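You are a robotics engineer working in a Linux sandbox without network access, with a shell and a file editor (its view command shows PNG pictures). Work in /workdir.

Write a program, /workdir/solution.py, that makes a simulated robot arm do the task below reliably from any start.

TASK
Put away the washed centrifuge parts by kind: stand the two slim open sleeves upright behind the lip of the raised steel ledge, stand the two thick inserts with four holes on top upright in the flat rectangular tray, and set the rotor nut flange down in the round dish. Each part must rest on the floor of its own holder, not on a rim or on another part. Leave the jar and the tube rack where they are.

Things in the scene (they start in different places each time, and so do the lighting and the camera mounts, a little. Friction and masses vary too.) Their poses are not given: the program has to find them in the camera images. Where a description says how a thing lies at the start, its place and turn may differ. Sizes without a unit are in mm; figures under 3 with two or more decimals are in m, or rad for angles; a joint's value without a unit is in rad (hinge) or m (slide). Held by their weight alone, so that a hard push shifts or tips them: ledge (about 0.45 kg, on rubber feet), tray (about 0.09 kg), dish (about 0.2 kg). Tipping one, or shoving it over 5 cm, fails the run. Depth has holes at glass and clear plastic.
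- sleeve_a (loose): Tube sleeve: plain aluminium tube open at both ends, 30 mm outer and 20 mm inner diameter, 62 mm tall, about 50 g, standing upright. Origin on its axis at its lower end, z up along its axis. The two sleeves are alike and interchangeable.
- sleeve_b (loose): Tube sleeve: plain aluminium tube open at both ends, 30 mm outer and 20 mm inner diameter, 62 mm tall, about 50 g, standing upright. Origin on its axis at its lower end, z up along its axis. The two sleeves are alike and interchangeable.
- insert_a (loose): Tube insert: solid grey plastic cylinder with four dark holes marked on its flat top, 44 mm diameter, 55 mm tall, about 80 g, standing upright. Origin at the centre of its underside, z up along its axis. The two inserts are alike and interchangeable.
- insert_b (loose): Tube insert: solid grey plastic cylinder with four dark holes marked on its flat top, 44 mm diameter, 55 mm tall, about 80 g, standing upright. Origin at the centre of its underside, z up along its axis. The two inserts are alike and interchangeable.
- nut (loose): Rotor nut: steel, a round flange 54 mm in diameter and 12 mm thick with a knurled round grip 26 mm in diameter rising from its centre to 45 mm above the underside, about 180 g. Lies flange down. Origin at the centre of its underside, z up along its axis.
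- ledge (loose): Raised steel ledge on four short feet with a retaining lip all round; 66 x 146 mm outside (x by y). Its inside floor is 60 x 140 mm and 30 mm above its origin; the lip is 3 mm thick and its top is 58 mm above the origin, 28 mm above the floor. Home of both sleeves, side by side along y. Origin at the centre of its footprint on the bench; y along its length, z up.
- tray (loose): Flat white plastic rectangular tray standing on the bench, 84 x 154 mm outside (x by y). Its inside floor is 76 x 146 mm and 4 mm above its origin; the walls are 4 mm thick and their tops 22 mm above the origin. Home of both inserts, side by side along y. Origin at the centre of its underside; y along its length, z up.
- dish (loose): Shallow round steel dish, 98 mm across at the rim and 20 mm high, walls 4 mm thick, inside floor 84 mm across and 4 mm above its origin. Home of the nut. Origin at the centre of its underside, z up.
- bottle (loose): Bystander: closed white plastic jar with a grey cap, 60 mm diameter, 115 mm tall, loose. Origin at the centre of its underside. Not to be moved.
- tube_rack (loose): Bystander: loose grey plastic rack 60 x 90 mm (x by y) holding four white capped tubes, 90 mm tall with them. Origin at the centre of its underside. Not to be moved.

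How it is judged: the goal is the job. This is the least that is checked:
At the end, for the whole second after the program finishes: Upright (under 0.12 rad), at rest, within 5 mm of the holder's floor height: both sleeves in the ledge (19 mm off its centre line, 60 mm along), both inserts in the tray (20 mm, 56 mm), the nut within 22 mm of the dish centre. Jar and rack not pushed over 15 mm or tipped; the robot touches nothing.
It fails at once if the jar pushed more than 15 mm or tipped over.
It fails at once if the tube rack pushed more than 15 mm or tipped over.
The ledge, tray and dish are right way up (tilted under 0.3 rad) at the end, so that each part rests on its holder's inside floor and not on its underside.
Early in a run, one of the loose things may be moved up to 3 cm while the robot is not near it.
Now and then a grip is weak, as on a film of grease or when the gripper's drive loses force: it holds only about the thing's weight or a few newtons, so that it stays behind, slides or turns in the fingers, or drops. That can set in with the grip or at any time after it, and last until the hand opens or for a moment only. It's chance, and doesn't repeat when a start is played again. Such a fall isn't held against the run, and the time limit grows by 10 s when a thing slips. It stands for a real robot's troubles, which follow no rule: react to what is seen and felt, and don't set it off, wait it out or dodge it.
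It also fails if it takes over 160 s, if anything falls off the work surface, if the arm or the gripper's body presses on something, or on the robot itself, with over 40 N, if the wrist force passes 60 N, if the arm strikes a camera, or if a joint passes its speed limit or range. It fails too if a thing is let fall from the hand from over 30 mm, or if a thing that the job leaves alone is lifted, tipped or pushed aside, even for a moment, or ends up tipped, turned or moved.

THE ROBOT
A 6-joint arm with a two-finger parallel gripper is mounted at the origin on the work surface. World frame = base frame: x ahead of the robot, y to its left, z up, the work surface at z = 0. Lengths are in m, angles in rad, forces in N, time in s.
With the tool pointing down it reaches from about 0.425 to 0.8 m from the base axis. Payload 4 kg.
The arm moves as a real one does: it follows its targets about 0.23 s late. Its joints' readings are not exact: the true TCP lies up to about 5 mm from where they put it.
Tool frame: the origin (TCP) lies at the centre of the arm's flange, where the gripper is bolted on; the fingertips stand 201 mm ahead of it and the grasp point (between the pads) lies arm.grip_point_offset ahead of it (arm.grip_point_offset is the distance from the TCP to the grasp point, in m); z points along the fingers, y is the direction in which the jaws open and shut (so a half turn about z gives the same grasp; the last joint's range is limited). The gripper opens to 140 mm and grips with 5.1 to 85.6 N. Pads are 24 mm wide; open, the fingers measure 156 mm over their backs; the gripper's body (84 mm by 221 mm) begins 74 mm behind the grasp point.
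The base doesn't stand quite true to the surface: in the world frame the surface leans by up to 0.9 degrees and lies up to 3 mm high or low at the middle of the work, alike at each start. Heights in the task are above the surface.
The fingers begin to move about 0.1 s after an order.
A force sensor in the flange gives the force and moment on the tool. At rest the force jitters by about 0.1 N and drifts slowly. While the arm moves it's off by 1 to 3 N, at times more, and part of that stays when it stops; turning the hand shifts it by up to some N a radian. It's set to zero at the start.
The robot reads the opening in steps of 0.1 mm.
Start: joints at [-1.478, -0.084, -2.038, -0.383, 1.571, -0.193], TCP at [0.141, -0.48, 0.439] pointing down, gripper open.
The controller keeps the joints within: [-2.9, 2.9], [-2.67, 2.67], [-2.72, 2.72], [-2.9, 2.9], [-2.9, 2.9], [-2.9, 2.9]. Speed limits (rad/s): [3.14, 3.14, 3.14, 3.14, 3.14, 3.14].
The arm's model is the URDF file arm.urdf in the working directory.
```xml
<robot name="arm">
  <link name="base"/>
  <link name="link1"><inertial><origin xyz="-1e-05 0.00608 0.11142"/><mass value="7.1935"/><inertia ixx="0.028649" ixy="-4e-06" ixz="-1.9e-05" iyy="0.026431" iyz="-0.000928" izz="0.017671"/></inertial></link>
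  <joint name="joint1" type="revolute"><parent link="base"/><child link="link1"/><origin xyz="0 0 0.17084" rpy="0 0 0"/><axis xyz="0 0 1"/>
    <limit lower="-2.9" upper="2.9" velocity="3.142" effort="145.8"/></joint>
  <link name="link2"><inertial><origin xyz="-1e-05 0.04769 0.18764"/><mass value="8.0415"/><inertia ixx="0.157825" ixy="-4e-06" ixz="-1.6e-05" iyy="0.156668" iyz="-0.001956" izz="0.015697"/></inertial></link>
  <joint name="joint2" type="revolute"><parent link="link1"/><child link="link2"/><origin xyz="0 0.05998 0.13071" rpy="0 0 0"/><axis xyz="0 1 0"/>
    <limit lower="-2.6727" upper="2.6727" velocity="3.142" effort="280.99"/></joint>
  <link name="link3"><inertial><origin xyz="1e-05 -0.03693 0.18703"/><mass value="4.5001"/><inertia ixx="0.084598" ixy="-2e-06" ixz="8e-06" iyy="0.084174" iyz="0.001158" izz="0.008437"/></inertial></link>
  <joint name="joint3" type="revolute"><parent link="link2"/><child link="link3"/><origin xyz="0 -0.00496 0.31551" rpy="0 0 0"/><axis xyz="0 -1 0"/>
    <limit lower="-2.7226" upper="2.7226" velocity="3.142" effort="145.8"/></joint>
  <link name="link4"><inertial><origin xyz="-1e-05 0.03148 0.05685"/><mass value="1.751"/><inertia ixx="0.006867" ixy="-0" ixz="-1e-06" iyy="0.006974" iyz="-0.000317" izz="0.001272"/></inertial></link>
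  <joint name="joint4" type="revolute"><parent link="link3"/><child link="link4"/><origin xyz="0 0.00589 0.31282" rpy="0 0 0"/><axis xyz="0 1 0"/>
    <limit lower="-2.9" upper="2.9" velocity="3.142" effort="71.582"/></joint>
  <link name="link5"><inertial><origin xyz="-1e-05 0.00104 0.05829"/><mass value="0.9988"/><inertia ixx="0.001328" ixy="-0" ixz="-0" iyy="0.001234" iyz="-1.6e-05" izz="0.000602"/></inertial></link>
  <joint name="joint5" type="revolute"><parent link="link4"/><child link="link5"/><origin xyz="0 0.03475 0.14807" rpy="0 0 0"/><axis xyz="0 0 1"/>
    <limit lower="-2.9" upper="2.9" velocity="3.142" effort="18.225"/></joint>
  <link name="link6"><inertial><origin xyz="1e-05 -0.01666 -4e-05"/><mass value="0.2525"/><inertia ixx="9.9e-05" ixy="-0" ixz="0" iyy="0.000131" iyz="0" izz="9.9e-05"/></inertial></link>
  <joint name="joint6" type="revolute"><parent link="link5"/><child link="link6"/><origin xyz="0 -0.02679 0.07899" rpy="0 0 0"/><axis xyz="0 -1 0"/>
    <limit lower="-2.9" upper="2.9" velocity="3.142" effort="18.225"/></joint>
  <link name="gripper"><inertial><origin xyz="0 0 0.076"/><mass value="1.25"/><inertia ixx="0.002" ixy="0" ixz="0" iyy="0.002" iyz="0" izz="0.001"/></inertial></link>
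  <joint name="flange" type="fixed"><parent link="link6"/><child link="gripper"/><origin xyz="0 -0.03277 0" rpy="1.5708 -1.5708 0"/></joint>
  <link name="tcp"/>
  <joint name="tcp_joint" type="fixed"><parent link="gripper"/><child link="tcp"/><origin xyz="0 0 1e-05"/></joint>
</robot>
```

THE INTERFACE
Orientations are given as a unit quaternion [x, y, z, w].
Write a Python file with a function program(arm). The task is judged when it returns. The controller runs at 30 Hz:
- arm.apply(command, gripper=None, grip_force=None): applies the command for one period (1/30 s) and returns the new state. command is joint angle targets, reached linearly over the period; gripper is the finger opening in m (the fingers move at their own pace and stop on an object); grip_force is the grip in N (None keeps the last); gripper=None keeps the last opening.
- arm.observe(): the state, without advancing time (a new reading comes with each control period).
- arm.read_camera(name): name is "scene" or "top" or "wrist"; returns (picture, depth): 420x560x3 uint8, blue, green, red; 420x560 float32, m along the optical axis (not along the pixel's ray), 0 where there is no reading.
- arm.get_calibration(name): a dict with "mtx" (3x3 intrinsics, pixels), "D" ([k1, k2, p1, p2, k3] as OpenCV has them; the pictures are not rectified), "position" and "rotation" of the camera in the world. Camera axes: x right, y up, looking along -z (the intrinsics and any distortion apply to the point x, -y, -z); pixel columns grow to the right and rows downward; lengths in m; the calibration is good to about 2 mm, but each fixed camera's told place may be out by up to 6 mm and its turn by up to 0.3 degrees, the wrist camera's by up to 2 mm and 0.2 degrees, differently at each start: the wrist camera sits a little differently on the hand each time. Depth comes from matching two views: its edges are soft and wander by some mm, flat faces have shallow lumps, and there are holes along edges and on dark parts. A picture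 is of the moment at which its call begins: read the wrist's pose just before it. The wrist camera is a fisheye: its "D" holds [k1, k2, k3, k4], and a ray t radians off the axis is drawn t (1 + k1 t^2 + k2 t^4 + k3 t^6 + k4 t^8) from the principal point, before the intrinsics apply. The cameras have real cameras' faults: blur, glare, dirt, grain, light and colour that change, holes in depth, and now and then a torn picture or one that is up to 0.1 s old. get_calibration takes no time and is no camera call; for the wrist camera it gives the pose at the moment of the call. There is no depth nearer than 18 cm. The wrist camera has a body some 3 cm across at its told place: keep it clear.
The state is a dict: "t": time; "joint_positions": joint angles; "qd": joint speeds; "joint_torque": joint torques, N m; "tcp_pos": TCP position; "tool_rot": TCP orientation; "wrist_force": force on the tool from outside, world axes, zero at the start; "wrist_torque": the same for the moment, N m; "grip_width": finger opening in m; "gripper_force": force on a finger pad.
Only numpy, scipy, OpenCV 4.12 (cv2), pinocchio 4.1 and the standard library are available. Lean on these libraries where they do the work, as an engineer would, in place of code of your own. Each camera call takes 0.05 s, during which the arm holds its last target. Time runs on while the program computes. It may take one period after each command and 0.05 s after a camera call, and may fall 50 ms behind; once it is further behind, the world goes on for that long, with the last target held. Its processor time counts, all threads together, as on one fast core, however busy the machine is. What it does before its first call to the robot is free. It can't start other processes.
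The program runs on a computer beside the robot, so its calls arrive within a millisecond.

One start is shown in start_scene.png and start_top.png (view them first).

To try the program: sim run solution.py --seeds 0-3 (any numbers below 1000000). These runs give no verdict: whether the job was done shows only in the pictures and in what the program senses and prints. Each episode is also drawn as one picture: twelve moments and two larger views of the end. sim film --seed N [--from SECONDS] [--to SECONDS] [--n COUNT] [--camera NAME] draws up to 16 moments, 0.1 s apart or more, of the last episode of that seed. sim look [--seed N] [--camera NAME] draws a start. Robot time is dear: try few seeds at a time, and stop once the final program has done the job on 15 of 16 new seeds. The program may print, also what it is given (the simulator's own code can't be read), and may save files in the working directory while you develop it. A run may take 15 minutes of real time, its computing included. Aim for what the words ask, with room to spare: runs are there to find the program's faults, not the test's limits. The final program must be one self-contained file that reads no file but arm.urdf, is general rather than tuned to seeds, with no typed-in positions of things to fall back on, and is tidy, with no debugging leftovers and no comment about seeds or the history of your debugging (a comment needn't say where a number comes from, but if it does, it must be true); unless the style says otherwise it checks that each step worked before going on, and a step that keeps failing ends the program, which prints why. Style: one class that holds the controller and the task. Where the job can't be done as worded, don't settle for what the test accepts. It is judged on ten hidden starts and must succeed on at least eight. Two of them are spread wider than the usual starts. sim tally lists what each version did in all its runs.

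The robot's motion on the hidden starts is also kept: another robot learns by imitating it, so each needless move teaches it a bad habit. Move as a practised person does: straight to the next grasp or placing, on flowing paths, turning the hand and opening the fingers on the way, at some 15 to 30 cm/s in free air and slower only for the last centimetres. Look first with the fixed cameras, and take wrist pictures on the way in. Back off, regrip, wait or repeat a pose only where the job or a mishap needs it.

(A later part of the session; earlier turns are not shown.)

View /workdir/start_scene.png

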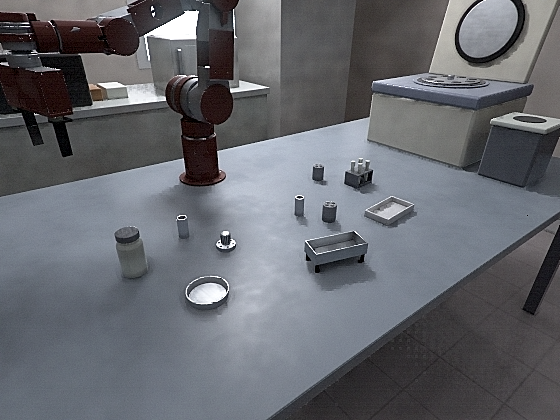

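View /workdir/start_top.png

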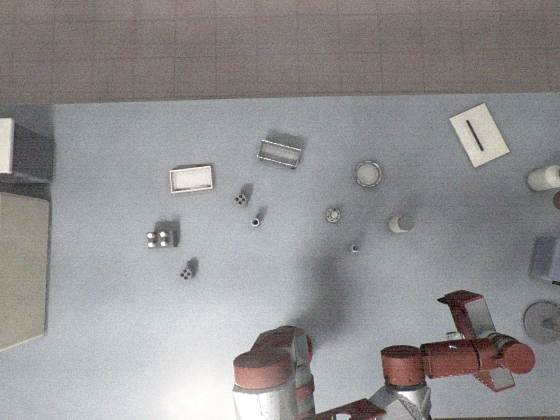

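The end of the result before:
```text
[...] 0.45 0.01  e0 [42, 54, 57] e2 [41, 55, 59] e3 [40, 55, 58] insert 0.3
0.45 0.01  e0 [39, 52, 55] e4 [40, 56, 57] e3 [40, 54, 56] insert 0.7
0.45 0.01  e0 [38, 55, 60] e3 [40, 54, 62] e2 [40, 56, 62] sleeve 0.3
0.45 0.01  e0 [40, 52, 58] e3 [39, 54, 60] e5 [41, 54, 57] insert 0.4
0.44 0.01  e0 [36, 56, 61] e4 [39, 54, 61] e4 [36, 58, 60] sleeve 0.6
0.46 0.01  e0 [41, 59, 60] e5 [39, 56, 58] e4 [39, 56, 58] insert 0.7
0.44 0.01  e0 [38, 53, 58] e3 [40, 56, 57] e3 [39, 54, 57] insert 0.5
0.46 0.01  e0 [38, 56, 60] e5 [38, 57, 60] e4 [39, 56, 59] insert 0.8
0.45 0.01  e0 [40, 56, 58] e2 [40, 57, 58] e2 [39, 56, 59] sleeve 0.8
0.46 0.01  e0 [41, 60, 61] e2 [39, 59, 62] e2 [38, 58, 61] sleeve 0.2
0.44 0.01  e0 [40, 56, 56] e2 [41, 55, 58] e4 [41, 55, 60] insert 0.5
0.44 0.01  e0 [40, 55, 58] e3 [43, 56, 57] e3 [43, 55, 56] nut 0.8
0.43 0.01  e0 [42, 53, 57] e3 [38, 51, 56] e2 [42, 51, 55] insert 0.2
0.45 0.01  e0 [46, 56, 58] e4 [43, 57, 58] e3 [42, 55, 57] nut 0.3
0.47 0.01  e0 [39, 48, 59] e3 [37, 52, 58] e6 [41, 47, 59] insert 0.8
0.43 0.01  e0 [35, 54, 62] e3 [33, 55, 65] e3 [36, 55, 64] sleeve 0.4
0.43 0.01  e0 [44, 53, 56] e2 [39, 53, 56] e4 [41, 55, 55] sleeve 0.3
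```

```bash
cd /workdir; cat > dev/go.sh <<'E'
cat solution.py dev/tail.py > dev/devrun.py; sim run dev/devrun.py --seeds $1
E
time sh dev/go.sh 0-1; cat $(ls -t data/run*.txt | head -1)
```

```text
seed 0: ran (33.91 s, 0.54 s of it while the program computed)
  peaks (forces smoothed over 0.04 s; joint_speed as a share of its limit): {'wrist_N': 9.49, 'joint_speed': 0.36}
  printed:
    data/run_162987
    0.05 survey True jar 480,460 h110 | rac 479,-485 h83 | led 612,-328 h50 | ins 449,-142 h53 | ins 460,197 h51 | sle 357,271 h55 | sle 572,-104 h58 | nut 566,-29 h42 | tra 604,369 h15 | dis 681,78 h14
    3.89 PICK insert -> True tip [ 0.4405 -0.1404  0.0302] yaw -0.83 w 43.6 
    7.39 SET_DOWN  -> True tip [0.6032 0.3295 0.0334] yaw -0.20 w 43.6 dz 0.5
    7.62 PLACE insert -> True tip [0.6029 0.3294 0.0317] yaw -0.20 w 56.4 
    10.29 PICK insert -> True tip [0.4554 0.1948 0.0296] yaw 0.14 w 43.6 
    12.88 SET_DOWN  -> True tip [0.5966 0.4024 0.0333] yaw 0.25 w 43.6 dz 1.2
    13.11 PLACE insert -> True tip [0.5957 0.4018 0.0307] yaw 0.25 w 56.2 
    16.29 PICK sleeve -> True tip [0.3541 0.2611 0.0356] yaw 0.47 w 29.5 
    20.29 SET_DOWN  -> True tip [ 0.6136 -0.2946  0.0687] yaw -0.01 w 29.5 dz 1.8
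    20.52 PLACE sleeve -> True tip [ 0.612  -0.2935  0.0652] yaw -0.01 w 42.3 
    23.43 PICK nut -> True tip [ 0.5613 -0.0315  0.0206] yaw -0.05 w 25.4 
    25.69 SET_DOWN  -> True tip [0.677  0.0754 0.0248] yaw 0.03 w 25.4 dz 0.8
    25.93 PLACE nut -> True tip [0.676  0.0754 0.0223] yaw 0.03 w 38.3 
    28.56 PICK sleeve -> True tip [ 0.5669 -0.1027  0.0378] yaw -0.10 w 28.7 
    31.27 SET_DOWN  -> True tip [ 0.6079 -0.3615  0.0687] yaw -0.28 w 28.7 dz 1.9
    31.51 PLACE sleeve -> True tip [ 0.6067 -0.3604  0.0656] yaw -0.28 w 42.1 
    32.51 DONE
seed 1: ran (30.62 s, 0.67 s of it while the program computed)
  peaks (forces smoothed over 0.04 s; joint_speed as a share of its limit): {'wrist_N': 8.7, 'joint_speed': 0.37}
  printed:
    data/run_56671
    0.06 survey True jar 515,455 h110 | rac 403,-433 h82 | led 696,2 h50 | ins 427,222 h55 | ins 559,99 h52 | nut 468,-323 h41 | sle 512,-6 h57 | sle 468,44 h54 | tra 664,182 h18 | dis 639,-156 h15
    3.52 PICK nut -> True tip [ 0.4707 -0.3257  0.018 ] yaw -0.95 w 25.4 
    6.07 SET_DOWN  -> True tip [ 0.6419 -0.1617  0.0225] yaw -0.59 w 25.4 dz -0.1
    6.30 PLACE nut -> True tip [ 0.6422 -0.1618  0.0214] yaw -0.59 w 38.3 
    8.93 PICK sleeve -> True tip [ 0.513  -0.0137  0.0356] yaw -0.27 w 30.1 
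    11.38 SET_DOWN  -> True tip [ 0.7019 -0.0389  0.0667] yaw -0.14 w 30.1 dz 1.9
    11.62 PLACE sleeve -> True tip [ 0.7003 -0.0386  0.0635] yaw -0.14 w 42.4 
    14.83 PICK sleeve -> True tip [0.4577 0.0256 0.0352] yaw 0.01 w 29.8 
    17.45 SET_DOWN  -> True tip [0.6941 0.0285 0.0665] yaw 0.04 w 29.8 dz 1.9
    17.68 PLACE sleeve -> True tip [0.6924 0.0285 0.0632] yaw 0.04 w 42.3 
    20.17 PICK insert -> True tip [0.5589 0.0911 0.0285] yaw 0.08 w 43.4 
    22.30 SET_DOWN  -> True tip [0.6771 0.1361 0.0328] yaw 0.11 w 43.4 dz 1.1
    22.53 PLACE insert -> True tip [0.676  0.1359 0.0302] yaw 0.11 w 56.2 
    25.40 PICK insert -> True tip [0.4275 0.2144 0.0275] yaw 0.30 w 43.6 
    27.88 SET_DOWN  -> True tip [0.6578 0.2058 0.0325] yaw 0.30 w 43.6 dz 1.6
    28.12 PLACE insert -> True tip [0.6568 0.2057 0.03  ] yaw 0.30 w 56.4 
    29.12 DONE
seed 0 drawn, picture: /workdir/pics/film_35_0.png
seed 1 drawn, picture: /workdir/pics/film_35_1.png
2 run
0.05 survey True jar 480,460 h110 | rac 479,-485 h83 | led 612,-328 h50 | ins 449,-142 h53 | ins 460,197 h51 | sle 357,271 h55 | sle 572,-104 h58 | nut 566,-29 h42 | tra 604,369 h15 | dis 681,78 h14
1.73   look 33ms v=0.27 z=0.229 b=-0.3 rac 482,-480 h84 s0.9 f1.0
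2.14   look 46ms v=0.28 z=0.182 b=-0.8 rac 480,-481 h87 s0.9 f1.1 | led 610,-324 h51 s1.0 f1.2 | sle 568,-99 h60 s1.0 f1.3 | nut 561,-27 h45 s0.8 f1.0
2.46   look 47ms v=0.26 z=0.138 b=-0.9 rac 480,-482 h82 s0.8 f1.1 | led 609,-327 h53 s1.0 f1.3 | ins 440,-139 h56 s1.0 f1.1 | sle 567,-101 h61 s0.9 f1.3 | nut 561,-29 h45 s1.0 f1.2
2.81   look 32ms v=0.05 z=0.090 b=-0.6 led 608,-324 h41 s0.9 f1.0 | ins 440,-140 h56 s1.0 f1.2 | sle 567,-101 h62 s0.9 f1.4 | nut 561,-29 h46 s1.0 f1.2 | dis 676,80 h18 s0.9 f1.2
3.89 PICK insert -> True tip [ 0.4405 -0.1404  0.0302] yaw -0.83 w 43.6 
5.46   look 35ms v=0.27 z=0.102 b=-0.8 sle 568,-105 h61 s1.0 f1.4 | nut 561,-33 h46 s1.0 f1.3 | dis 677,76 h19 s1.0 f1.4
5.91   look 33ms v=0.28 z=0.100 b=-1.1 sle 568,-104 h61 s1.0 f1.2 | nut 562,-33 h45 s1.0 f1.2 | tra 598,367 h21 s0.8 f1.4 | dis 677,74 h19 s1.0 f1.4
6.19   look 31ms v=0.27 z=0.090 b=-1.2 nut 563,-33 h45 s0.9 f1.2 | tra 599,367 h21 s0.7 f1.3 | dis 677,74 h19 s1.0 f1.4
6.54   look 30ms v=0.04 z=0.074 b=-1.2 tra 599,366 h21 s0.6 f1.6 | dis 678,72 h19 s1.0 f1.4
7.39 SET_DOWN  -> True tip [0.6032 0.3295 0.0334] yaw -0.20 w 43.6 dz 0.5
7.62 PLACE insert -> True tip [0.6029 0.3294 0.0317] yaw -0.20 w 56.4 
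8.19   look 34ms v=0.03 z=0.073 b=-0.8 ins 602,329 h56 s1.0 f1.2 | tra 599,366 h21 s0.7 f1.7 | dis 678,72 h19 s1.0 f1.4
8.54   look 36ms v=0.24 z=0.103 b=-1.1 ins 603,329 h56 s1.0 f1.2 | nut 563,-33 h45 s0.9 f1.0 | tra 599,366 h21 s0.9 f1.6 | dis 678,72 h19 s1.0 f1.4
8.86   look 36ms v=0.26 z=0.098 b=-1.3 ins 604,329 h56 s1.0 f1.2 | ins 457,195 h56 s0.3 f1.1 | nut 562,-33 h45 s0.9 f1.1 | tra 599,367 h21 s0.9 f1.7 | dis 678,73 h19 s1.0 f1.4
9.24   look 38ms v=0.04 z=0.082 b=-1.4 ins 603,330 h56 s0.8 f1.1 | ins 455,195 h56 s1.0 f1.1 | sle 569,-103 h61 s0.9 f1.4 | nut 562,-33 h45 s0.9 f1.2 | tra 599,367 h21 s0.9 f1.8 | dis 678,74 h19 s1.0 f1.5
10.29 PICK insert -> True tip [0.4554 0.1948 0.0296] yaw 0.14 w 43.6 
11.36   look 36ms v=0.27 z=0.123 b=-2.2 jar 474,459 h116 s0.9 f1.0 | ins 604,330 h56 s1.0 f1.1 | nut 563,-33 h45 s0.9 f1.1 | tra 599,366 h21 s0.9 f1.5 | dis 678,73 h18 s1.0 f1.3
11.68   look 35ms v=0.27 z=0.124 b=-1.9 ins 604,328 h56 s1.0 f1.1 | tra 599,365 h21 s0.9 f1.6 | dis 678,72 h18 s0.9 f1.2
11.99   look 33ms v=0.04 z=0.098 b=-1.7 ins 604,327 h56 s1.0 f1.2 | tra 600,365 h21 s0.7 f1.8
12.88 SET_DOWN  -> True tip [0.5966 0.4024 0.0333] yaw 0.25 w 43.6 dz 1.2
13.11 PLACE insert -> True tip [0.5957 0.4018 0.0307] yaw 0.25 w 56.2 
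13.68   look 34ms v=0.03 z=0.074 b=-0.8 ins 606,326 h56 s1.0 f1.1 | ins 597,401 h56 s1.0 f1.2 | tra 600,365 h22 s0.7 f2.0
14.32   look 35ms v=0.27 z=0.144 b=-2.0 jar 474,459 h116 s1.0 f1.0 | ins 606,328 h56 s1.0 f1.2 | ins 598,402 h57 s1.0 f1.2 | tra 600,365 h21 s0.9 f1.8
14.61   look 33ms v=0.28 z=0.124 b=-2.3 ins 606,328 h56 s1.0 f1.2 | ins 598,402 h56 s1.0 f1.2 | sle 355,262 h60 s0.8 f0.9 | tra 600,366 h21 s0.8 f1.9
15.03   look 34ms v=0.04 z=0.090 b=-2.4 sle 353,262 h62 s0.9 f1.4
15.24   look 31ms v=0.02 z=0.082 b=-2.3 sle 353,261 h62 s1.0 f1.4
16.29 PICK sleeve -> True tip [0.3541 0.2611 0.0356] yaw 0.47 w 29.5 
18.23   look 31ms v=0.28 z=0.144 b=-1.3 led 611,-328 h49 s1.0 f1.2 | sle 568,-104 h60 s0.9 f1.0 | nut 561,-31 h46 s1.0 f1.2 | dis 676,78 h18 s1.0 f1.3
18.68   look 47ms v=0.29 z=0.139 b=-0.7 led 609,-330 h49 s1.0 f1.3 | sle 567,-102 h61 s1.0 f1.3 | nut 561,-31 h45 s1.0 f1.2 | dis 676,79 h18 s1.0 f1.2
18.96   look 43ms v=0.29 z=0.129 b=-0.1 led 608,-330 h50 s1.0 f1.3 | sle 567,-102 h61 s1.0 f1.4 | nut 561,-31 h45 s0.9 f1.2
19.31   look 43ms v=0.05 z=0.115 b=0.3 led 609,-329 h52 s0.8 f1.3 | sle 567,-101 h61 s1.0 f1.4 | nut 561,-31 h45 s0.9 f1.1
20.29 SET_DOWN  -> True tip [ 0.6136 -0.2946  0.0687] yaw -0.01 w 29.5 dz 1.8
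20.52 PLACE sleeve -> True tip [ 0.612  -0.2935  0.0652] yaw -0.01 w 42.3 
21.09   look 44ms v=0.01 z=0.106 b=1.4 led 608,-329 h54 s0.8 f1.4 | sle 613,-296 h62 s1.0 f1.4 | sle 569,-102 h60 s0.8 f1.1 | nut 562,-32 h45 s0.7 f1.1
21.74   look 33ms v=0.28 z=0.121 b=0.3 led 607,-329 h53 s0.8 f1.4 | sle 614,-298 h62 s1.0 f1.4 | sle 568,-100 h61 s0.4 f1.1 | nut 561,-32 h45 s1.0 f1.2 | dis 676,79 h18 s1.0 f1.3
22.06   look 34ms v=0.27 z=0.101 b=-0.1 sle 614,-297 h62 s1.0 f1.4 | sle 567,-102 h61 s0.9 f1.1 | nut 563,-31 h45 s0.5 f1.0 | dis 676,78 h19 s1.0 f1.4
22.41   look 36ms v=0.04 z=0.075 b=-0.1 sle 567,-105 h62 s1.0 f1.4 | nut 561,-32 h46 s1.0 f1.3 | dis 676,77 h19 s1.0 f1.4
23.43 PICK nut -> True tip [ 0.5613 -0.0315  0.0206] yaw -0.05 w 25.4 
24.46   look 34ms v=0.25 z=0.084 b=-0.1 ins 605,329 h56 s0.8 f1.0 | dis 676,76 h19 s0.8 f1.5
24.81   look 33ms v=0.04 z=0.067 b=0.0 dis 676,75 h20 s0.6 f1.6
25.69 SET_DOWN  -> True tip [0.677  0.0754 0.0248] yaw 0.03 w 25.4 dz 0.8
25.93 PLACE nut -> True tip [0.676  0.0754 0.0223] yaw 0.03 w 38.3 
26.49   look 32ms v=0.04 z=0.065 b=0.4 nut 678,74 h46 s1.0 f1.3 | dis 676,75 h20 s0.7 f1.6
26.91   look 20ms v=0.27 z=0.111 b=-0.1 ins 604,329 h56 s0.9 f1.0 | sle 614,-299 h61 s1.0 f1.4 | nut 678,75 h46 s1.0 f1.3 | dis 675,77 h19 s0.9 f1.4
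27.19   look 39ms v=0.29 z=0.105 b=-0.2 sle 615,-297 h61 s1.0 f1.4 | nut 678,76 h46 s1.0 f1.2 | dis 676,78 h19 s0.9 f1.4
27.54   look 38ms v=0.04 z=0.089 b=-0.1 sle 615,-296 h57 s0.8 f1.0 | sle 567,-103 h62 s1.0 f1.3 | nut 678,76 h46 s1.0 f1.2 | dis 676,78 h19 s0.9 f1.5
28.56 PICK sleeve -> True tip [ 0.5669 -0.1027  0.0378] yaw -0.10 w 28.7 
29.69   look 48ms v=0.27 z=0.162 b=-0.6 led 608,-328 h49 s0.9 f1.3 | sle 613,-297 h61 s0.9 f1.2 | nut 677,76 h45 s0.9 f1.0 | dis 675,79 h18 s0.7 f1.2
29.98   look 45ms v=0.29 z=0.168 b=-0.3 led 608,-326 h51 s0.8 f1.3 | sle 614,-294 h62 s0.8 f1.2
30.32   look 44ms v=0.03 z=0.134 b=0.2 led 609,-326 h54 s0.6 f1.4 | sle 613,-294 h62 s0.9 f1.4
31.27 SET_DOWN  -> True tip [ 0.6079 -0.3615  0.0687] yaw -0.28 w 28.7 dz 1.9
31.51 PLACE sleeve -> True tip [ 0.6067 -0.3604  0.0656] yaw -0.28 w 42.1 
32.51   look 43ms v=0.00 z=0.137 b=0.2 led 609,-325 h54 s0.6 f1.5 | sle 615,-294 h62 s0.8 f1.3 | sle 608,-363 h63 s0.9 f1.4
32.51 DONE

real	0m36.628s
user	0m0.030s
sys	0m0.004s
```

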